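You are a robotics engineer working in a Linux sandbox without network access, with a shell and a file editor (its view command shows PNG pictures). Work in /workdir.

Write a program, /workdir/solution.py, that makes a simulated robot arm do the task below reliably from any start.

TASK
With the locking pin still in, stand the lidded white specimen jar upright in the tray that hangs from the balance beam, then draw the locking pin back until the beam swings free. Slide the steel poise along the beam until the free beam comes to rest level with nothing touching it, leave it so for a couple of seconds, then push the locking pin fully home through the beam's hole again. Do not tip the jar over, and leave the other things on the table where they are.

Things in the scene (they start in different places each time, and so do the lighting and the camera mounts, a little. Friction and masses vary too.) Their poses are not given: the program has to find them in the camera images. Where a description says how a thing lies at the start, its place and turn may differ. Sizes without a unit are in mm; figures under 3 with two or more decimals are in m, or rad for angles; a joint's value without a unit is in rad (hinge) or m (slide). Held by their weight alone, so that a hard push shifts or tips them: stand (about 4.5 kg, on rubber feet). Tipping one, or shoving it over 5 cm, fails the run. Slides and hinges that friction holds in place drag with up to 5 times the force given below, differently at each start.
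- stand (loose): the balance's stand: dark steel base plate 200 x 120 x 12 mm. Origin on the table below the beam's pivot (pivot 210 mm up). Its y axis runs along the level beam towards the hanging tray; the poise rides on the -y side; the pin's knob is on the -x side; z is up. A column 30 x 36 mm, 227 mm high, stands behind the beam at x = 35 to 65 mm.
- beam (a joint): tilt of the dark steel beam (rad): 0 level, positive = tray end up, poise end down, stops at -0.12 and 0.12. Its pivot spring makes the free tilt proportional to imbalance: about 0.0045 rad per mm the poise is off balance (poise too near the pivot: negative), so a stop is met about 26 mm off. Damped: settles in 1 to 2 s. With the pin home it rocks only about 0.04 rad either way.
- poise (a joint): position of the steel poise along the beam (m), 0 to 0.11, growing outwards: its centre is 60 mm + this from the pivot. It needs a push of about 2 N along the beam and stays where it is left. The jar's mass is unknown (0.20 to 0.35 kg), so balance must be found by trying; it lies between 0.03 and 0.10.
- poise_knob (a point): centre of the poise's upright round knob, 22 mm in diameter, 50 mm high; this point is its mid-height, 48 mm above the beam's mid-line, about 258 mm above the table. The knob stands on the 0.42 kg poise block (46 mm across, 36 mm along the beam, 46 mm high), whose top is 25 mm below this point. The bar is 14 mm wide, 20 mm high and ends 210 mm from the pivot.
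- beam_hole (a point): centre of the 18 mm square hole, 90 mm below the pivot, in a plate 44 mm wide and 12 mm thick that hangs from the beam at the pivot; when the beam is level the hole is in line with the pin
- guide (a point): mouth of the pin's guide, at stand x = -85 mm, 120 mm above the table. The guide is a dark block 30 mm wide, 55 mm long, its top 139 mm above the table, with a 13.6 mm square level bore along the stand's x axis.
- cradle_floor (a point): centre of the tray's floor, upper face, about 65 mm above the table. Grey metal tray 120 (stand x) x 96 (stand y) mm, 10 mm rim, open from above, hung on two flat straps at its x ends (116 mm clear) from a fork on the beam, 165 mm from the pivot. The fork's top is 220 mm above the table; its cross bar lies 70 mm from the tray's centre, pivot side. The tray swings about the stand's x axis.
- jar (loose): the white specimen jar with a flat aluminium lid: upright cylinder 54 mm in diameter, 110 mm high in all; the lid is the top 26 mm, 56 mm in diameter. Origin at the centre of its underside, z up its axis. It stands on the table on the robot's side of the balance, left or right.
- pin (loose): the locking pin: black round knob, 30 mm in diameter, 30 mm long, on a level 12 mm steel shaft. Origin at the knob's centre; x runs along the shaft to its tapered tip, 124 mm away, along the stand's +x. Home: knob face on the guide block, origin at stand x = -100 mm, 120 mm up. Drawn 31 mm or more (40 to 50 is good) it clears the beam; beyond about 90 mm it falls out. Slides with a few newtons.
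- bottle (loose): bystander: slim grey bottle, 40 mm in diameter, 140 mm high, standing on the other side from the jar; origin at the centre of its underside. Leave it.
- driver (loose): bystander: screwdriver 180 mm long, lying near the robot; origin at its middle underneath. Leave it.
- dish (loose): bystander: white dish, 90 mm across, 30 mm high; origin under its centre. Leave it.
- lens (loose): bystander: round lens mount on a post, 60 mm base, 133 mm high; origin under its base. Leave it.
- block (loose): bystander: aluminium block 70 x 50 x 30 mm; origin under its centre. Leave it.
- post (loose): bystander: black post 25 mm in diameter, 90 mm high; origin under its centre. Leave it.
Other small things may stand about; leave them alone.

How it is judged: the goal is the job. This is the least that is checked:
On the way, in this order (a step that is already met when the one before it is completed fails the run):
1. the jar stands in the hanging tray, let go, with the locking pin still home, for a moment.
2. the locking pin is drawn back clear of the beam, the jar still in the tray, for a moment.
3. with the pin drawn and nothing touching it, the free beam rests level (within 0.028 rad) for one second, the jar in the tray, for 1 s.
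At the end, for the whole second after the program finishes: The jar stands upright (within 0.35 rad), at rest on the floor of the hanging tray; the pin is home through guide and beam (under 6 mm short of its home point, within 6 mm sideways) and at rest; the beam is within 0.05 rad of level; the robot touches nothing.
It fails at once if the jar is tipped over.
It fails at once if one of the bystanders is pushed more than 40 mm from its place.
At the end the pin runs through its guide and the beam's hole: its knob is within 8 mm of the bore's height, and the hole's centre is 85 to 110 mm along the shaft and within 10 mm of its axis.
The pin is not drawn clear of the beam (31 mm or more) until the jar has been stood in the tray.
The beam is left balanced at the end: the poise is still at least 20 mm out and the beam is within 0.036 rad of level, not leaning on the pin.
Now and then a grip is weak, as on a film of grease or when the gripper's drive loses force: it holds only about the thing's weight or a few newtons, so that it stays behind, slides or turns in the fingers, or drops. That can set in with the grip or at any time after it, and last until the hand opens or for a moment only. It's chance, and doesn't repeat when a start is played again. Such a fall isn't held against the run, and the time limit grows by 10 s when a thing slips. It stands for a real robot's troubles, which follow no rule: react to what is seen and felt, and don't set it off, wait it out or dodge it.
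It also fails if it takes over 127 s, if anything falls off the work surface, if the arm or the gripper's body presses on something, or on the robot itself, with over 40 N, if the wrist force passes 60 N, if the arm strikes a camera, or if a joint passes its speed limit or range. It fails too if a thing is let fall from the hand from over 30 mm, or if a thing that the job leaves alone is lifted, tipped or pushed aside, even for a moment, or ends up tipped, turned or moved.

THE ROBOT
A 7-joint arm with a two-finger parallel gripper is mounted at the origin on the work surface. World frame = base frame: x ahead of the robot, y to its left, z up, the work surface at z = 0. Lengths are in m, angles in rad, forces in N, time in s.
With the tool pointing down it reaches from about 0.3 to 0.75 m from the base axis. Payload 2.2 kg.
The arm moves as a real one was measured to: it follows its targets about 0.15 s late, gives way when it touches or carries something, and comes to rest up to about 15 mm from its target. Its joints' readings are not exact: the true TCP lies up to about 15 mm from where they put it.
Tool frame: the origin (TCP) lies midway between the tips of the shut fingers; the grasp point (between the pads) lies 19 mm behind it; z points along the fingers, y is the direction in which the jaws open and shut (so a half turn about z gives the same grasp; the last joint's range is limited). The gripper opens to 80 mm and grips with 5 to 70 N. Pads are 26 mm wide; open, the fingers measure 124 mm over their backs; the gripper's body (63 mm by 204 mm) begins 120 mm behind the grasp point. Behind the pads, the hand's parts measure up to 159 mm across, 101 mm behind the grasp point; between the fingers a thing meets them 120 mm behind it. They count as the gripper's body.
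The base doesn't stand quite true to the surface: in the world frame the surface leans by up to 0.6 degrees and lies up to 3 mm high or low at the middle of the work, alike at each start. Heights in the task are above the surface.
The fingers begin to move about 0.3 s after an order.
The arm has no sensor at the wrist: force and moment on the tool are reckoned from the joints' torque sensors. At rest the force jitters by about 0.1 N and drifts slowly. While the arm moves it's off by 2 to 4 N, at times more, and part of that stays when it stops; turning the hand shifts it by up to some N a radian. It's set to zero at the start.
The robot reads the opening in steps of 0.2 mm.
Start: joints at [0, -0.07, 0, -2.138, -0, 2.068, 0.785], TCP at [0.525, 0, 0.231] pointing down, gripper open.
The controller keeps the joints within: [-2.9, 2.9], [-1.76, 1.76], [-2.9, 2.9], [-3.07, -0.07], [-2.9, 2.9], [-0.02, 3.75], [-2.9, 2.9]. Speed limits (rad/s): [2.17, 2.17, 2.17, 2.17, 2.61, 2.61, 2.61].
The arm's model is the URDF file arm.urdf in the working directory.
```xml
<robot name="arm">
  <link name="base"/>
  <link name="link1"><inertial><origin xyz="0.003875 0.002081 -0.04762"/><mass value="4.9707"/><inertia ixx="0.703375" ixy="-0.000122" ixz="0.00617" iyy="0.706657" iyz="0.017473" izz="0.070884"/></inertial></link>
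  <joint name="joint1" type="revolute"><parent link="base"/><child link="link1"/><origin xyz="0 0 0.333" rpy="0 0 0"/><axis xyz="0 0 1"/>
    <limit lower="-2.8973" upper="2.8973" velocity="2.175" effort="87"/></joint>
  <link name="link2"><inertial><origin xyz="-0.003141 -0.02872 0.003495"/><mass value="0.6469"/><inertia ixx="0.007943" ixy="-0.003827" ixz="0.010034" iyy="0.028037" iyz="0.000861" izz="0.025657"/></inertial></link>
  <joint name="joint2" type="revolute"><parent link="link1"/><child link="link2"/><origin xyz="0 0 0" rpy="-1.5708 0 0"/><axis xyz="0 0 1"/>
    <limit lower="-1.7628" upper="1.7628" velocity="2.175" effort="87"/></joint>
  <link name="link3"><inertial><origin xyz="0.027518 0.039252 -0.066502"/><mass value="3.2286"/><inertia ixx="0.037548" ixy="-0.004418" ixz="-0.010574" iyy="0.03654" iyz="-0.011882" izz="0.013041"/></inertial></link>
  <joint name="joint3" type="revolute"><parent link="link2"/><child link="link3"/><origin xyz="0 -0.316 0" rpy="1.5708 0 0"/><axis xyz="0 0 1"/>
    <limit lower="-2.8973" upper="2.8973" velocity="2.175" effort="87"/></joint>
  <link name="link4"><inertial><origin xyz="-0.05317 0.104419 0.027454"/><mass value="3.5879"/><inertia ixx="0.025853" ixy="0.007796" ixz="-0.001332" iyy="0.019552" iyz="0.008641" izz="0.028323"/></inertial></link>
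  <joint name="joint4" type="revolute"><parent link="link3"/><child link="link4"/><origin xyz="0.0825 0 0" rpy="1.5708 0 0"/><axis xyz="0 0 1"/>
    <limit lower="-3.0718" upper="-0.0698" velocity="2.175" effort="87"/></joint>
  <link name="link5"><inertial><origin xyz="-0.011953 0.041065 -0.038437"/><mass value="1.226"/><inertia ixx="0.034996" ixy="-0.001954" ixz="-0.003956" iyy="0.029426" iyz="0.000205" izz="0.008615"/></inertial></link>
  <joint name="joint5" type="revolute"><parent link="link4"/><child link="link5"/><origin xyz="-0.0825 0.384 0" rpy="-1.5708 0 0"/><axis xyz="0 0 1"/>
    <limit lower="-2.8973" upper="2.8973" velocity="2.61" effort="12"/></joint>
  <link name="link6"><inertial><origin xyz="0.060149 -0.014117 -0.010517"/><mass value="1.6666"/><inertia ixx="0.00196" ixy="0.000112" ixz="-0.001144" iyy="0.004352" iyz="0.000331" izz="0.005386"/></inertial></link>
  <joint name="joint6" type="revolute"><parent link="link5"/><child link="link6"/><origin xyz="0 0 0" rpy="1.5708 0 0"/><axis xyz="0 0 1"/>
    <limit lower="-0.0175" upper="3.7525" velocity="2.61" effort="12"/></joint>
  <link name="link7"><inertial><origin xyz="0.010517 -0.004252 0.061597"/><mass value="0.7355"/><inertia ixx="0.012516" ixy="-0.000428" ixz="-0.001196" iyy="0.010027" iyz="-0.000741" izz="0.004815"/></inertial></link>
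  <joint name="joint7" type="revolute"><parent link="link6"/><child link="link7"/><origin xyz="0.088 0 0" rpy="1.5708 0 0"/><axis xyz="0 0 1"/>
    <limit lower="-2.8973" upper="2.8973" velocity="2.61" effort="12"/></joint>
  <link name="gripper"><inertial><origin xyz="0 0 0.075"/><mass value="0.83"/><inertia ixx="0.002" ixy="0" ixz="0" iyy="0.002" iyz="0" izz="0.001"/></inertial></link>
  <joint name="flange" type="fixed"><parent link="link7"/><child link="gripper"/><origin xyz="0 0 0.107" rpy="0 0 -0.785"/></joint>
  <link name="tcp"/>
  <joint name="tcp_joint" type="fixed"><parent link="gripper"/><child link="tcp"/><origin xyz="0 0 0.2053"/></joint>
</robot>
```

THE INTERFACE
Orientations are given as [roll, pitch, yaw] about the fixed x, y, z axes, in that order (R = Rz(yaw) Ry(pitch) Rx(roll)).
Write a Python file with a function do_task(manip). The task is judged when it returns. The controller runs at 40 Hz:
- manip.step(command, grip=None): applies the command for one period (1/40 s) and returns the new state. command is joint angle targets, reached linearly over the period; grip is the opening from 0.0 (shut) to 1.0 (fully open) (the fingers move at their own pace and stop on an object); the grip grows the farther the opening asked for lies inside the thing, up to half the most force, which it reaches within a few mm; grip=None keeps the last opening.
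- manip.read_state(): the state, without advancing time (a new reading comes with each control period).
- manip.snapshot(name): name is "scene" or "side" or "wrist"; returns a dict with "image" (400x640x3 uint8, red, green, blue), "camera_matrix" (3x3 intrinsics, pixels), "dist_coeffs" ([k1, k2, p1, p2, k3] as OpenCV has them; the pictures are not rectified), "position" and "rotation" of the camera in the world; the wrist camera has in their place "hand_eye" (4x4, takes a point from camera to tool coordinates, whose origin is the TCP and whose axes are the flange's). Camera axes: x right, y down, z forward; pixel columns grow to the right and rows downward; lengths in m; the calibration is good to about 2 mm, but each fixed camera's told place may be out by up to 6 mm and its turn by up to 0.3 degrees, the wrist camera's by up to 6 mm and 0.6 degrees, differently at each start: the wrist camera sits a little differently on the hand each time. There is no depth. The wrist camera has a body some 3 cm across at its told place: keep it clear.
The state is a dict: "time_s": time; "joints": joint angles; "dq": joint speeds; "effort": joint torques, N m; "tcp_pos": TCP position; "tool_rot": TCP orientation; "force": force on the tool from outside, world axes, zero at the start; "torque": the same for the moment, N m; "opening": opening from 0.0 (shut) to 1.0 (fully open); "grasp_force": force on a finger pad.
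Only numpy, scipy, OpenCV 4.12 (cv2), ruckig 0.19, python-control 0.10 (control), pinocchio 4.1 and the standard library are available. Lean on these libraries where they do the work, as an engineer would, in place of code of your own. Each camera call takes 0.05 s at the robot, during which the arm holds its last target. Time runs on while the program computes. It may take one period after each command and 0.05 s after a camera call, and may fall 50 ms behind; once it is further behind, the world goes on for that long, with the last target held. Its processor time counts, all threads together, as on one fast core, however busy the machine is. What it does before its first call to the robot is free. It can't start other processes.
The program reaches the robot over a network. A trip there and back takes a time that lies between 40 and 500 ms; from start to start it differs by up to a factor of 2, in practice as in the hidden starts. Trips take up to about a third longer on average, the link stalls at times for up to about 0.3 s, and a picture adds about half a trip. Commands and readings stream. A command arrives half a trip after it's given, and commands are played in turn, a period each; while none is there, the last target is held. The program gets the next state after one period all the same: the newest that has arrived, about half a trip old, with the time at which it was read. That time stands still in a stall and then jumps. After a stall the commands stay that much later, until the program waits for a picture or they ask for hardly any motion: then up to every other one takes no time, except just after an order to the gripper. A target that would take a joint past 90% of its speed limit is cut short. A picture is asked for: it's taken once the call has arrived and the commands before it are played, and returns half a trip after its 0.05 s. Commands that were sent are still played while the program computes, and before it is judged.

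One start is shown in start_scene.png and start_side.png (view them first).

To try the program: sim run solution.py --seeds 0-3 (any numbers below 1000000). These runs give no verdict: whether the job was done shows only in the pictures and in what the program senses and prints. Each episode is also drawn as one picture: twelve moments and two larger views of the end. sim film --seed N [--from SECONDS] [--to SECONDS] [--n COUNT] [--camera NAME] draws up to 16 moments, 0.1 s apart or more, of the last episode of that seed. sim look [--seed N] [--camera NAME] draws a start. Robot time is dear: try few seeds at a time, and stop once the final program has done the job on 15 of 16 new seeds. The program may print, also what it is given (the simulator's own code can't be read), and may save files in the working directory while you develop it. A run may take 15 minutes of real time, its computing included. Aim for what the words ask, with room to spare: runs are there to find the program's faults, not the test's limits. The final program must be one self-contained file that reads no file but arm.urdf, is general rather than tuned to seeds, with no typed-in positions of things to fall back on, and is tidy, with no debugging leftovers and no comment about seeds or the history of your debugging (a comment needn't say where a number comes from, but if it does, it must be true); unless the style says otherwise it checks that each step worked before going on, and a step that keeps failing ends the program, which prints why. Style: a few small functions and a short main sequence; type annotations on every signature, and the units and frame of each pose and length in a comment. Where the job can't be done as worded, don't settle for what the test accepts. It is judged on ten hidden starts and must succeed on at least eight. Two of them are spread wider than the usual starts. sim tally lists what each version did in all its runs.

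View /workdir/start_scene.png

View /workdir/start_side.png

```bash
cd /workdir; ls -la; sim --help; sim run --help; sim look --help; sim film --help; nproc; python --version; cat arm.urdf | head -50
```

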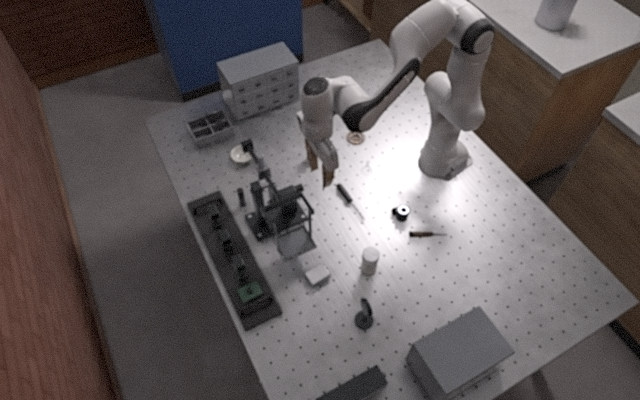

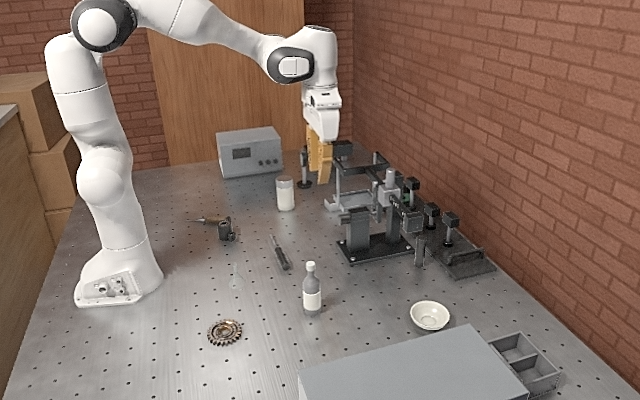

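```text
total 792
drwxr-xr-x  3 agent agent   4096 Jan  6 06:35 .
drwxr-xr-x 23 root  root    4096 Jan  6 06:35 ..
-rw-r--r--  1 agent agent   3568 Jan  1  1970 arm.urdf
drwxr-xr-x  2 agent agent   4096 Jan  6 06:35 pics
-rw-r--r--  1 agent agent 397430 Jan  1  1970 start_scene.png
-rw-r--r--  1 agent agent 389379 Jan  1  1970 start_side.png
usage: sim [-h] {run,look,film,tally} ...

positional arguments:
  {run,look,film,tally}

options:
  -h, --help            show this help message and exit
usage: sim run [-h] [--seeds SEEDS] [--film] program

positional arguments:
  program

options:
  -h, --help     show this help message and exit
  --seeds SEEDS
  --film
usage: sim look [-h] [--seed SEED] [--camera CAMERA]

options:
  -h, --help       show this help message and exit
  --seed SEED
  --camera CAMERA
usage: sim film [-h] [--seed SEED] [--from START] [--to STOP] [--n N]
                [--camera CAMERA]

options:
  -h, --help       show this help message and exit
  --seed SEED
  --from START
  --to STOP
  --n N
  --camera CAMERA
4
Python 3.13.15
<robot name="arm">
  <link name="base"/>
  <link name="link1"><inertial><origin xyz="0.003875 0.002081 -0.04762"/><mass value="4.9707"/><inertia ixx="0.703375" ixy="-0.000122" ixz="0.00617" iyy="0.706657" iyz="0.017473" izz="0.070884"/></inertial></link>
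  <joint name="joint1" type="revolute"><parent link="base"/><child link="link1"/><origin xyz="0 0 0.333" rpy="0 0 0"/><axis xyz="0 0 1"/>
    <limit lower="-2.8973" upper="2.8973" velocity="2.175" effort="87"/></joint>
  <link name="link2"><inertial><origin xyz="-0.003141 -0.02872 0.003495"/><mass value="0.6469"/><inertia ixx="0.007943" ixy="-0.003827" ixz="0.010034" iyy="0.028037" iyz="0.000861" izz="0.025657"/></inertial></link>
  <joint name="joint2" type="revolute"><parent link="link1"/><child link="link2"/><origin xyz="0 0 0" rpy="-1.5708 0 0"/><axis xyz="0 0 1"/>
    <limit lower="-1.7628" upper="1.7628" velocity="2.175" effort="87"/></joint>
  <link name="link3"><inertial><origin xyz="0.027518 0.039252 -0.066502"/><mass value="3.2286"/><inertia ixx="0.037548" ixy="-0.004418" ixz="-0.010574" iyy="0.03654" iyz="-0.011882" izz="0.013041"/></inertial></link>
  <joint name="joint3" type="revolute"><parent link="link2"/><child link="link3"/><origin xyz="0 -0.316 0" rpy="1.5708 0 0"/><axis xyz="0 0 1"/>
    <limit lower="-2.8973" upper="2.8973" velocity="2.175" effort="87"/></joint>
  <link name="link4"><inertial><origin xyz="-0.05317 0.104419 0.027454"/><mass value="3.5879"/><inertia ixx="0.025853" ixy="0.007796" ixz="-0.001332" iyy="0.019552" iyz="0.008641" izz="0.028323"/></inertial></link>
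  <joint name="joint4" type="revolute"><parent link="link3"/><child link="link4"/><origin xyz="0.0825 0 0" rpy="1.5708 0 0"/><axis xyz="0 0 1"/>
    <limit lower="-3.0718" upper="-0.0698" velocity="2.175" effort="87"/></joint>
  <link name="link5"><inertial><origin xyz="-0.011953 0.041065 -0.038437"/><mass value="1.226"/><inertia ixx="0.034996" ixy="-0.001954" ixz="-0.003956" iyy="0.029426" iyz="0.000205" izz="0.008615"/></inertial></link>
  <joint name="joint5" type="revolute"><parent link="link4"/><child link="link5"/><origin xyz="-0.0825 0.384 0" rpy="-1.5708 0 0"/><axis xyz="0 0 1"/>
    <limit lower="-2.8973" upper="2.8973" velocity="2.61" effort="12"/></joint>
  <link name="link6"><inertial><origin xyz="0.060149 -0.014117 -0.010517"/><mass value="1.6666"/><inertia ixx="0.00196" ixy="0.000112" ixz="-0.001144" iyy="0.004352" iyz="0.000331" izz="0.005386"/></inertial></link>
  <joint name="joint6" type="revolute"><parent link="link5"/><child link="link6"/><origin xyz="0 0 0" rpy="1.5708 0 0"/><axis xyz="0 0 1"/>
    <limit lower="-0.0175" upper="3.7525" velocity="2.61" effort="12"/></joint>
  <link name="link7"><inertial><origin xyz="0.010517 -0.004252 0.061597"/><mass value="0.7355"/><inertia ixx="0.012516" ixy="-0.000428" ixz="-0.001196" iyy="0.010027" iyz="-0.000741" izz="0.004815"/></inertial></link>
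  <joint name="joint7" type="revolute"><parent link="link6"/><child link="link7"/><origin xyz="0.088 0 0" rpy="1.5708 0 0"/><axis xyz="0 0 1"/>
    <limit lower="-2.8973" upper="2.8973" velocity="2.61" effort="12"/></joint>
  <link name="gripper"><inertial><origin xyz="0 0 0.075"/><mass value="0.83"/><inertia ixx="0.002" ixy="0" ixz="0" iyy="0.002" iyz="0" izz="0.001"/></inertial></link>
  <joint name="flange" type="fixed"><parent link="link7"/><child link="gripper"/><origin xyz="0 0 0.107" rpy="0 0 -0.785"/></joint>
  <link name="tcp"/>
  <joint name="tcp_joint" type="fixed"><parent link="gripper"/><child link="tcp"/><origin xyz="0 0 0.2053"/></joint>
</robot>
```

```bash
cd /workdir; ls pics; for s in 0 1 2 3; do for c in scene side wrist; do sim look --seed $s --camera $c; done; done; ls pics; sim tally; python -c "import cv2,scipy,pinocchio,ruckig;print('ok')"; python -c "import matplotlib"
```

```text
picture: /workdir/pics/look_1.png
picture: /workdir/pics/look_2.png
picture: /workdir/pics/look_3.png
picture: /workdir/pics/look_4.png
picture: /workdir/pics/look_5.png
picture: /workdir/pics/look_6.png
picture: /workdir/pics/look_7.png
picture: /workdir/pics/look_8.png
picture: /workdir/pics/look_9.png
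picture: /workdir/pics/look_10.png
picture: /workdir/pics/look_11.png
picture: /workdir/pics/look_12.png
look_1.png
look_10.png
look_11.png
look_12.png
look_2.png
look_3.png
look_4.png
look_5.png
look_6.png
look_7.png
look_8.png
look_9.png
no runs yet
ok
```

```bash
cd /workdir; python -c "
import cv2,numpy as np
im=[cv2.imread(f'pics/look_{i}.png') for i in range(1,13)]
print([i.shape for i in im])
cv2.imwrite('m.png',np.vstack([np.hstack(im[3*i:3*i+3]) for i in range(4)]))"
```

View /workdir/m.png

```text
[(400, 640, 3), (400, 640, 3), (400, 640, 3), (400, 640, 3), (400, 640, 3), (400, 640, 3), (400, 640, 3), (400, 640, 3), (400, 640, 3), (400, 640, 3), (400, 640, 3), (400, 640, 3)]
```

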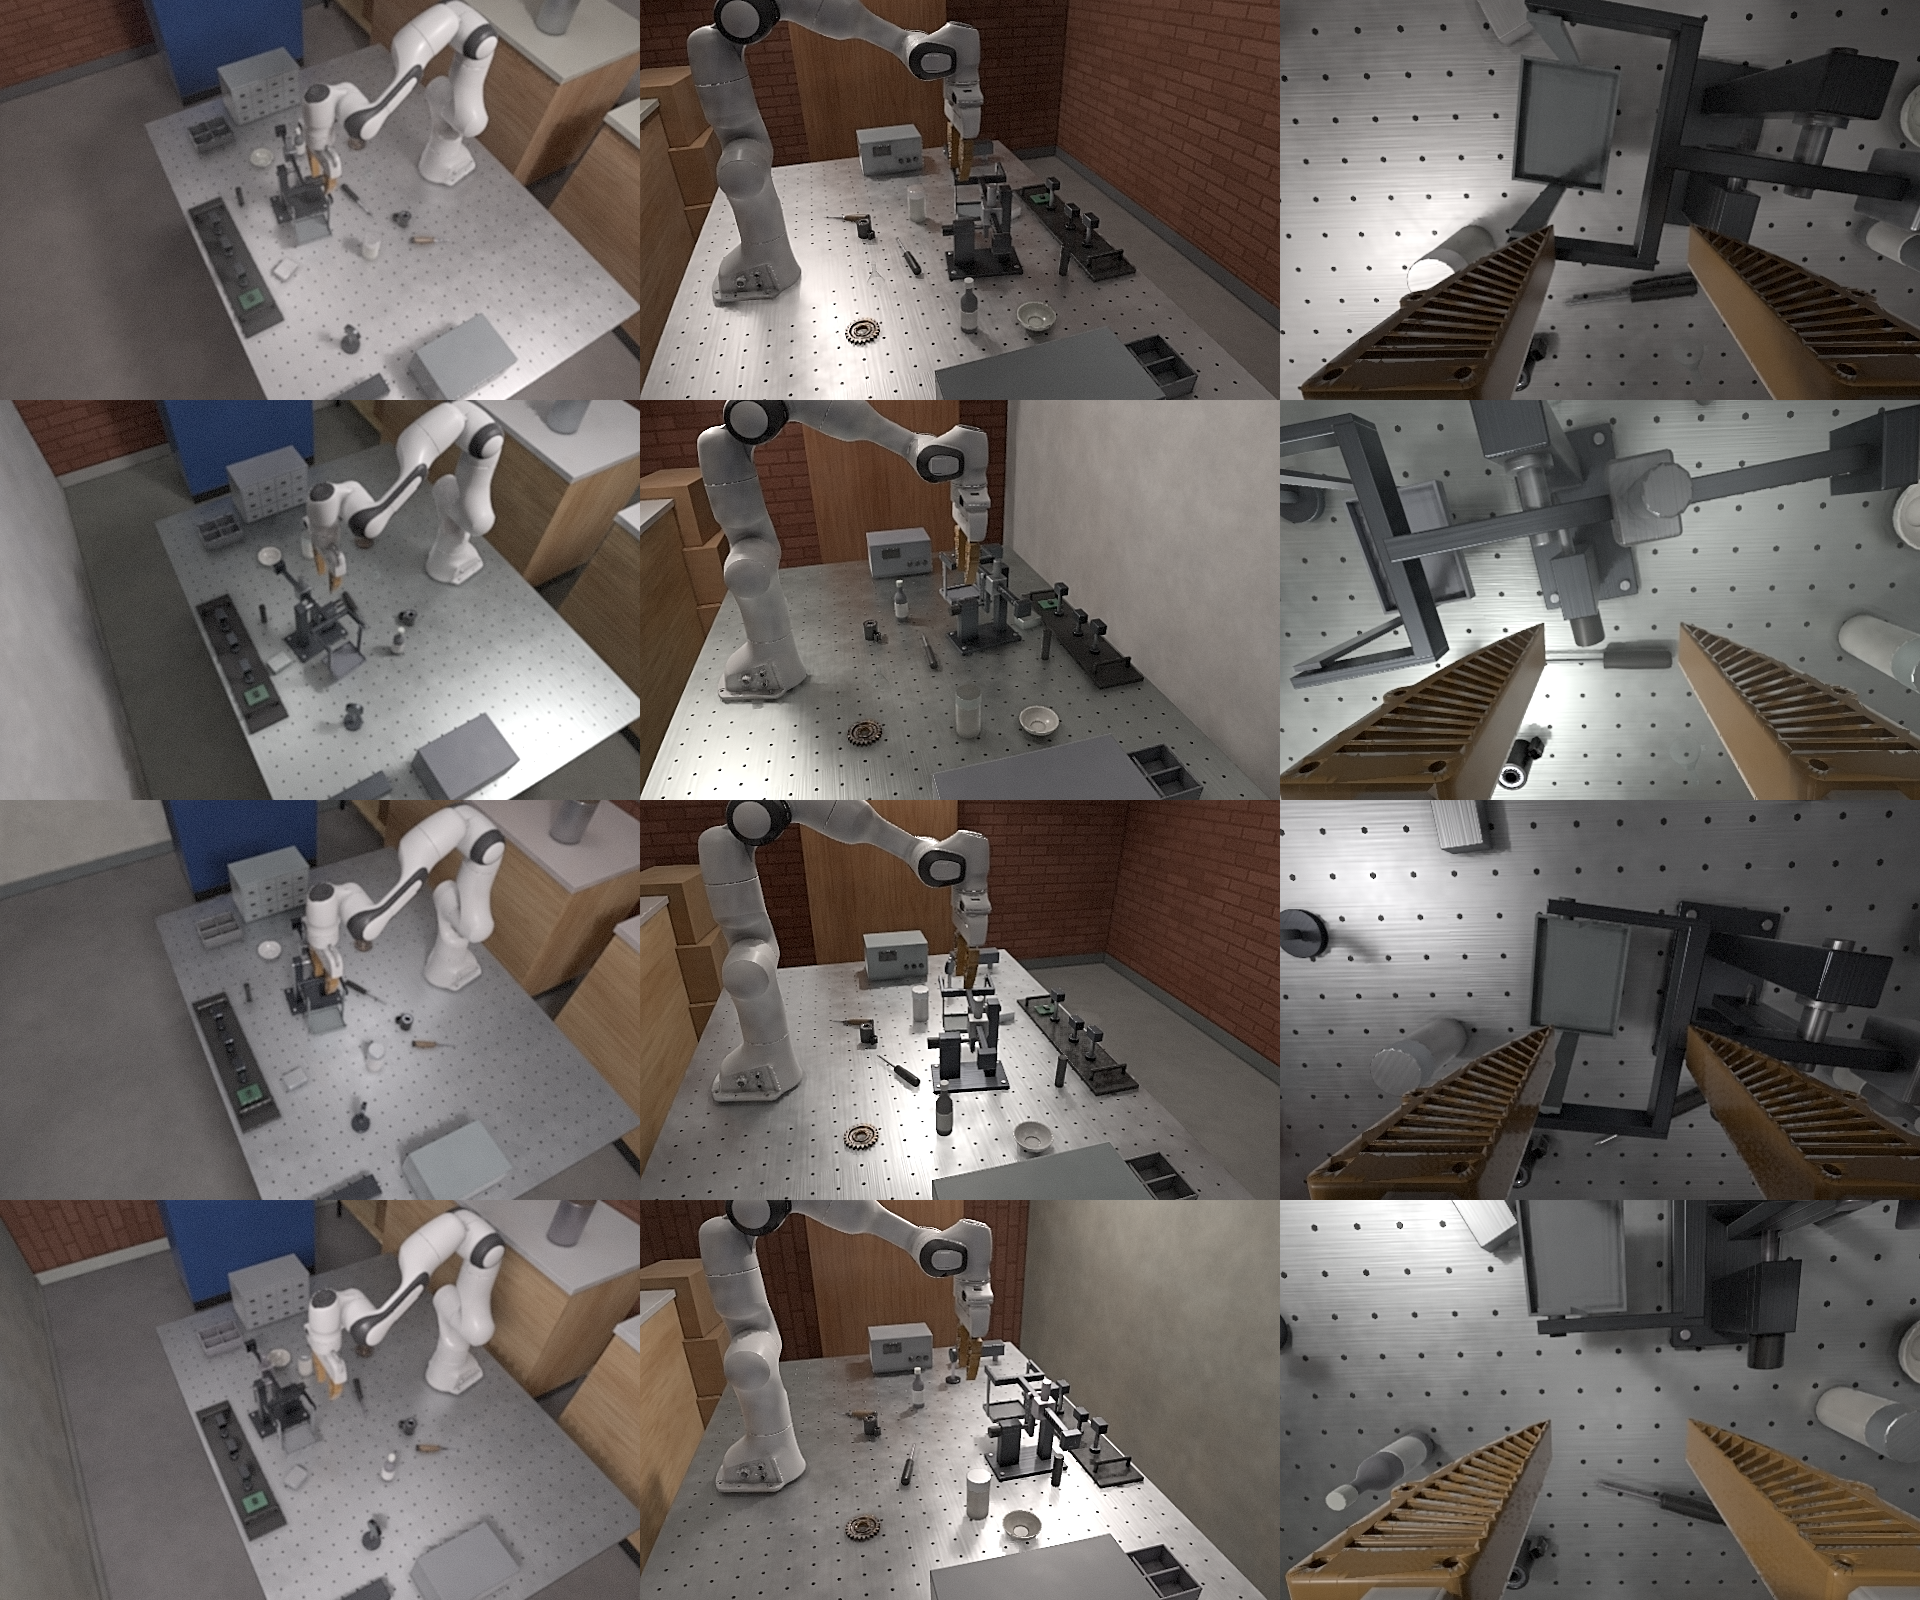

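```bash
mkdir -p /workdir/dev /workdir/data; cd /workdir; cat > dev/probe1.py <<'E'
import numpy as np, pinocchio as pin, pickle, time, os
from scipy.spatial.transform import Rotation as Rot
M=pin.buildModelFromUrdf('arm.urdf'); D=M.createData(); F=M.getFrameId('tcp')
Q0=np.array([0,-0.07,0,-2.138,0,2.068,0.785])
def fk(q):
    pin.framesForwardKinematics(M,D,q); return D.oMf[F].homogeneous.copy()
def ik(T,q):
    q=q.copy()
    for i in range(30):
        C=fk(q); e=np.r_[T[:3,3]-C[:3,3],pin.log3(T[:3,:3]@C[:3,:3].T)]
        if np.abs(e).max()<1e-5: break
        J=pin.computeFrameJacobian(M,D,q,F,pin.LOCAL_WORLD_ALIGNED)[:,[0,1,3,4,5,6]]
        q[[0,1,3,4,5,6]]+=np.linalg.solve(J.T@J+1e-5*np.eye(6),J.T@e)
    return q
def pose(p,yaw=0,tilt=0):
    T=np.eye(4);T[:3,3]=p;T[:3,:3]=Rot.from_euler('ZYX',[yaw,tilt,np.pi]).as_matrix();return T
def do_task(m):
    log=[];shots=[]
    s=m.read_state();print(s)
    q=np.array(s['joints'])
    def step(q,g=None):
        s=m.step(q,g);log.append((q.copy(),s));return s
    def snap(n):
        t=m.read_state()['time_s'];d=m.snapshot(n);d['name']=n;d['state']=m.read_state();shots.append(d);print(n,t,d['state']['time_s'])
    def go(T,dur,hold=40):
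        nonlocal q
        q1=ik(T,q);q0=q;N=int(dur*40)
        for i in range(1,N+1):
            u=i/N;step(q0+(q1-q0)*(10*u**3-15*u**4+6*u**5))
        q=q1
        for i in range(hold): s=step(q)
        print('err',np.round(1000*(np.array(s['tcp_pos'])-T[:3,3]),1),np.round(s['joints']-q,4),np.round(s['force'],1))
    snap('wrist')
    print({k:v for k,v in shots[0].items() if k not in('image','state')})
    go(pose([.525,0,.36]),1.2);snap('wrist')
    go(pose([.45,0,.42]),1.2);snap('wrist');snap('scene');snap('side')
    for d in shots[-2:]:print({k:v for k,v in d.items() if k not in('image','state')})
    go(pose([.45,.17,.36]),1.5);snap('wrist')
    go(pose([.45,-.17,.36]),2);snap('wrist')
    go(pose([.40,0,.33],0,-.5),2);snap('wrist')
    go(pose([.5,0,.36],1.57),2);snap('wrist')
    go(pose([.45,0,.36],2.9),2);snap('wrist')
    go(pose([.38,0,.26],2.9,.3),2);snap('wrist')
    for g in (0.5,0.0):
        for i in range(50):step(q,g)
        snap('wrist')
    n=len([f for f in os.listdir('data') if f.startswith('p1_')])
    pickle.dump((log,shots),open(f'data/p1_{n}.pkl','wb'))
E
time sim run dev/probe1.py --seeds 0
```

```text
seed 0: ran (30.93 s, 0.11 s of it while the program computed)
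  peaks (forces smoothed over 0.04 s; joint_speed as a share of its limit): {'wrist_N': 1.0, 'joint_speed': 0.55}
  printed:
    {'time_s': 0.0, 'joints': array([-5.43546375e-06, -7.04051819e-02,  1.00359148e-05, -2.13949033e+00,
           -1.64989402e-07,  2.06797314e+00,  7.85010211e-01]), 'dq': array([-2.21786888e-03, -1.03756183e-03, -1.64453653e-03,  7.06428805e-05,
            9.89744959e-04,  3.45028542e-03,  2.86745940e-04]), 'effort': array([ 2.92343798e-02, -2.81371939e+01, -1.11877115e-03,  2.28335416e+01,
            5.63310797e-01,  2.42354063e+00,  9.71495484e-02]), 'tcp_pos': array([5.24453515e-01, 2.28900375e-06, 2.30568756e-01]), 'tool_rot': array([ 3.14159179e+00,  1.11200119e-03, -5.55774193e-06]), 'force': array([0., 0., 0.]), 'torque': array([-0.0016986 , -0.00109872, -0.00255496]), 'grasp_force': 0.0, 'opening': 1.0004347826086957}
    wrist 0.0 0.2833
    {'camera_matrix': array([[324.32843525,   0.        , 322.08608584],
           [  0.        , 324.32843525, 200.02463291],
           [  0.        ,   0.        ,   1.        ]]), 'dist_coeffs': array([0.00404008, 0.        , 0.        , 0.        , 0.        ]), 'hand_eye': array([[-1.31021496e-03, -9.74629962e-01, -2.23818498e-01,
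             6.61316582e-02],
           [ 9.99998985e-01, -1.40236805e-03,  2.52777549e-04,
            -1.00865737e-02],
           [-5.60240484e-04, -2.23817939e-01,  9.74630810e-01,
            -1.85801594e-01],
           [ 0.00000000e+00,  0.00000000e+00,  0.00000000e+00,
             1.00000000e+00]]), 'name': 'wrist'}
    err [ 3.7 -0.  -3. ] [ 0.     -0.0038 -0.     -0.0156  0.      0.0271 -0.    ] [ 1.   1.7 -3.7]
    wrist 2.475 2.875
    err [ 5.4 -0.  -1.8] [ 0.      0.0124 -0.      0.0064 -0.      0.009   0.    ] [-0.5 -0.3 -1.1]
    wrist 5.075 5.4667
    scene 5.4667 5.8583
    side 5.8583 6.25
    {'camera_matrix': array([[478.38289513,   0.        , 320.08407503],
           [  0.        , 478.38289513, 197.12986489],
           [  0.        ,   0.        ,   1.        ]]), 'dist_coeffs': array([-0.03587498,  0.        ,  0.        ,  0.        ,  0.        ]), 'position': array([0.9671526 , 0.83879515, 1.45970354]), 'rotation': array([-2.51384632,  0.00375029,  2.64457626]), 'name': 'scene'}
    {'camera_matrix': array([[448.12296523,   0.        , 324.01814518],
           [  0.        , 448.12296523, 193.84273075],
           [  0.        ,   0.        ,   1.        ]]), 'dist_coeffs': array([-0.07114317,  0.        ,  0.        ,  0.        ,  0.        ]), 'position': array([ 0.2011243 , -1.058521  ,  0.72836333]), 'rotation': array([-2.0430852 ,  0.00265621, -0.30309026]), 'name': 'side'}
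    err [-4.6 -3.2 -0.2] [-0.0166  0.002   0.014   0.0057  0.     -0.0228 -0.0137] [-1.2 -0.2  0.1]
    wrist 8.75 9.1417
    err [-3.7  3.9 -0. ] [ 0.0231  0.002  -0.0186  0.0057  0.     -0.0209  0.0209] [-0.7  1.6 -1.5]
    wrist 12.1417 12.5333
    err [-2.6 -3.4 -4.5] [-0.0161  0.0219  0.0136  0.0173 -0.     -0.0289 -0.0159] [-0.7 -0.5 -0.5]
    wrist 15.5333 15.925
    err [ 2.7  0.1 -2.5] [-0.0128 -0.0134  0.0132 -0.0256 -0.      0.0347  0.0175] [-7.1 -5.5 -1.1]
    wrist 18.925 19.3167
    err [ 6.1 -0.1 -2.4] [-0.0128  0.0186  0.0132  0.0112  0.      0.0074  0.0173] [-2.4 -8.  -2.4]
    wrist 22.3083 22.7083
    err [-3.   0.7 -3.7] [-0.0167  0.0246  0.0132  0.0186  0.0269 -0.0261 -0.0232] [-4.  -9.5 -1.9]
    wrist 25.7083 26.1083
    wrist 27.3583 27.7667
    wrist 29.0167 29.4167
seed 0 drawn, picture: /workdir/pics/film_1_0.png
1 run

real	0m46.872s
user	0m0.042s
sys	0m0.000s
```

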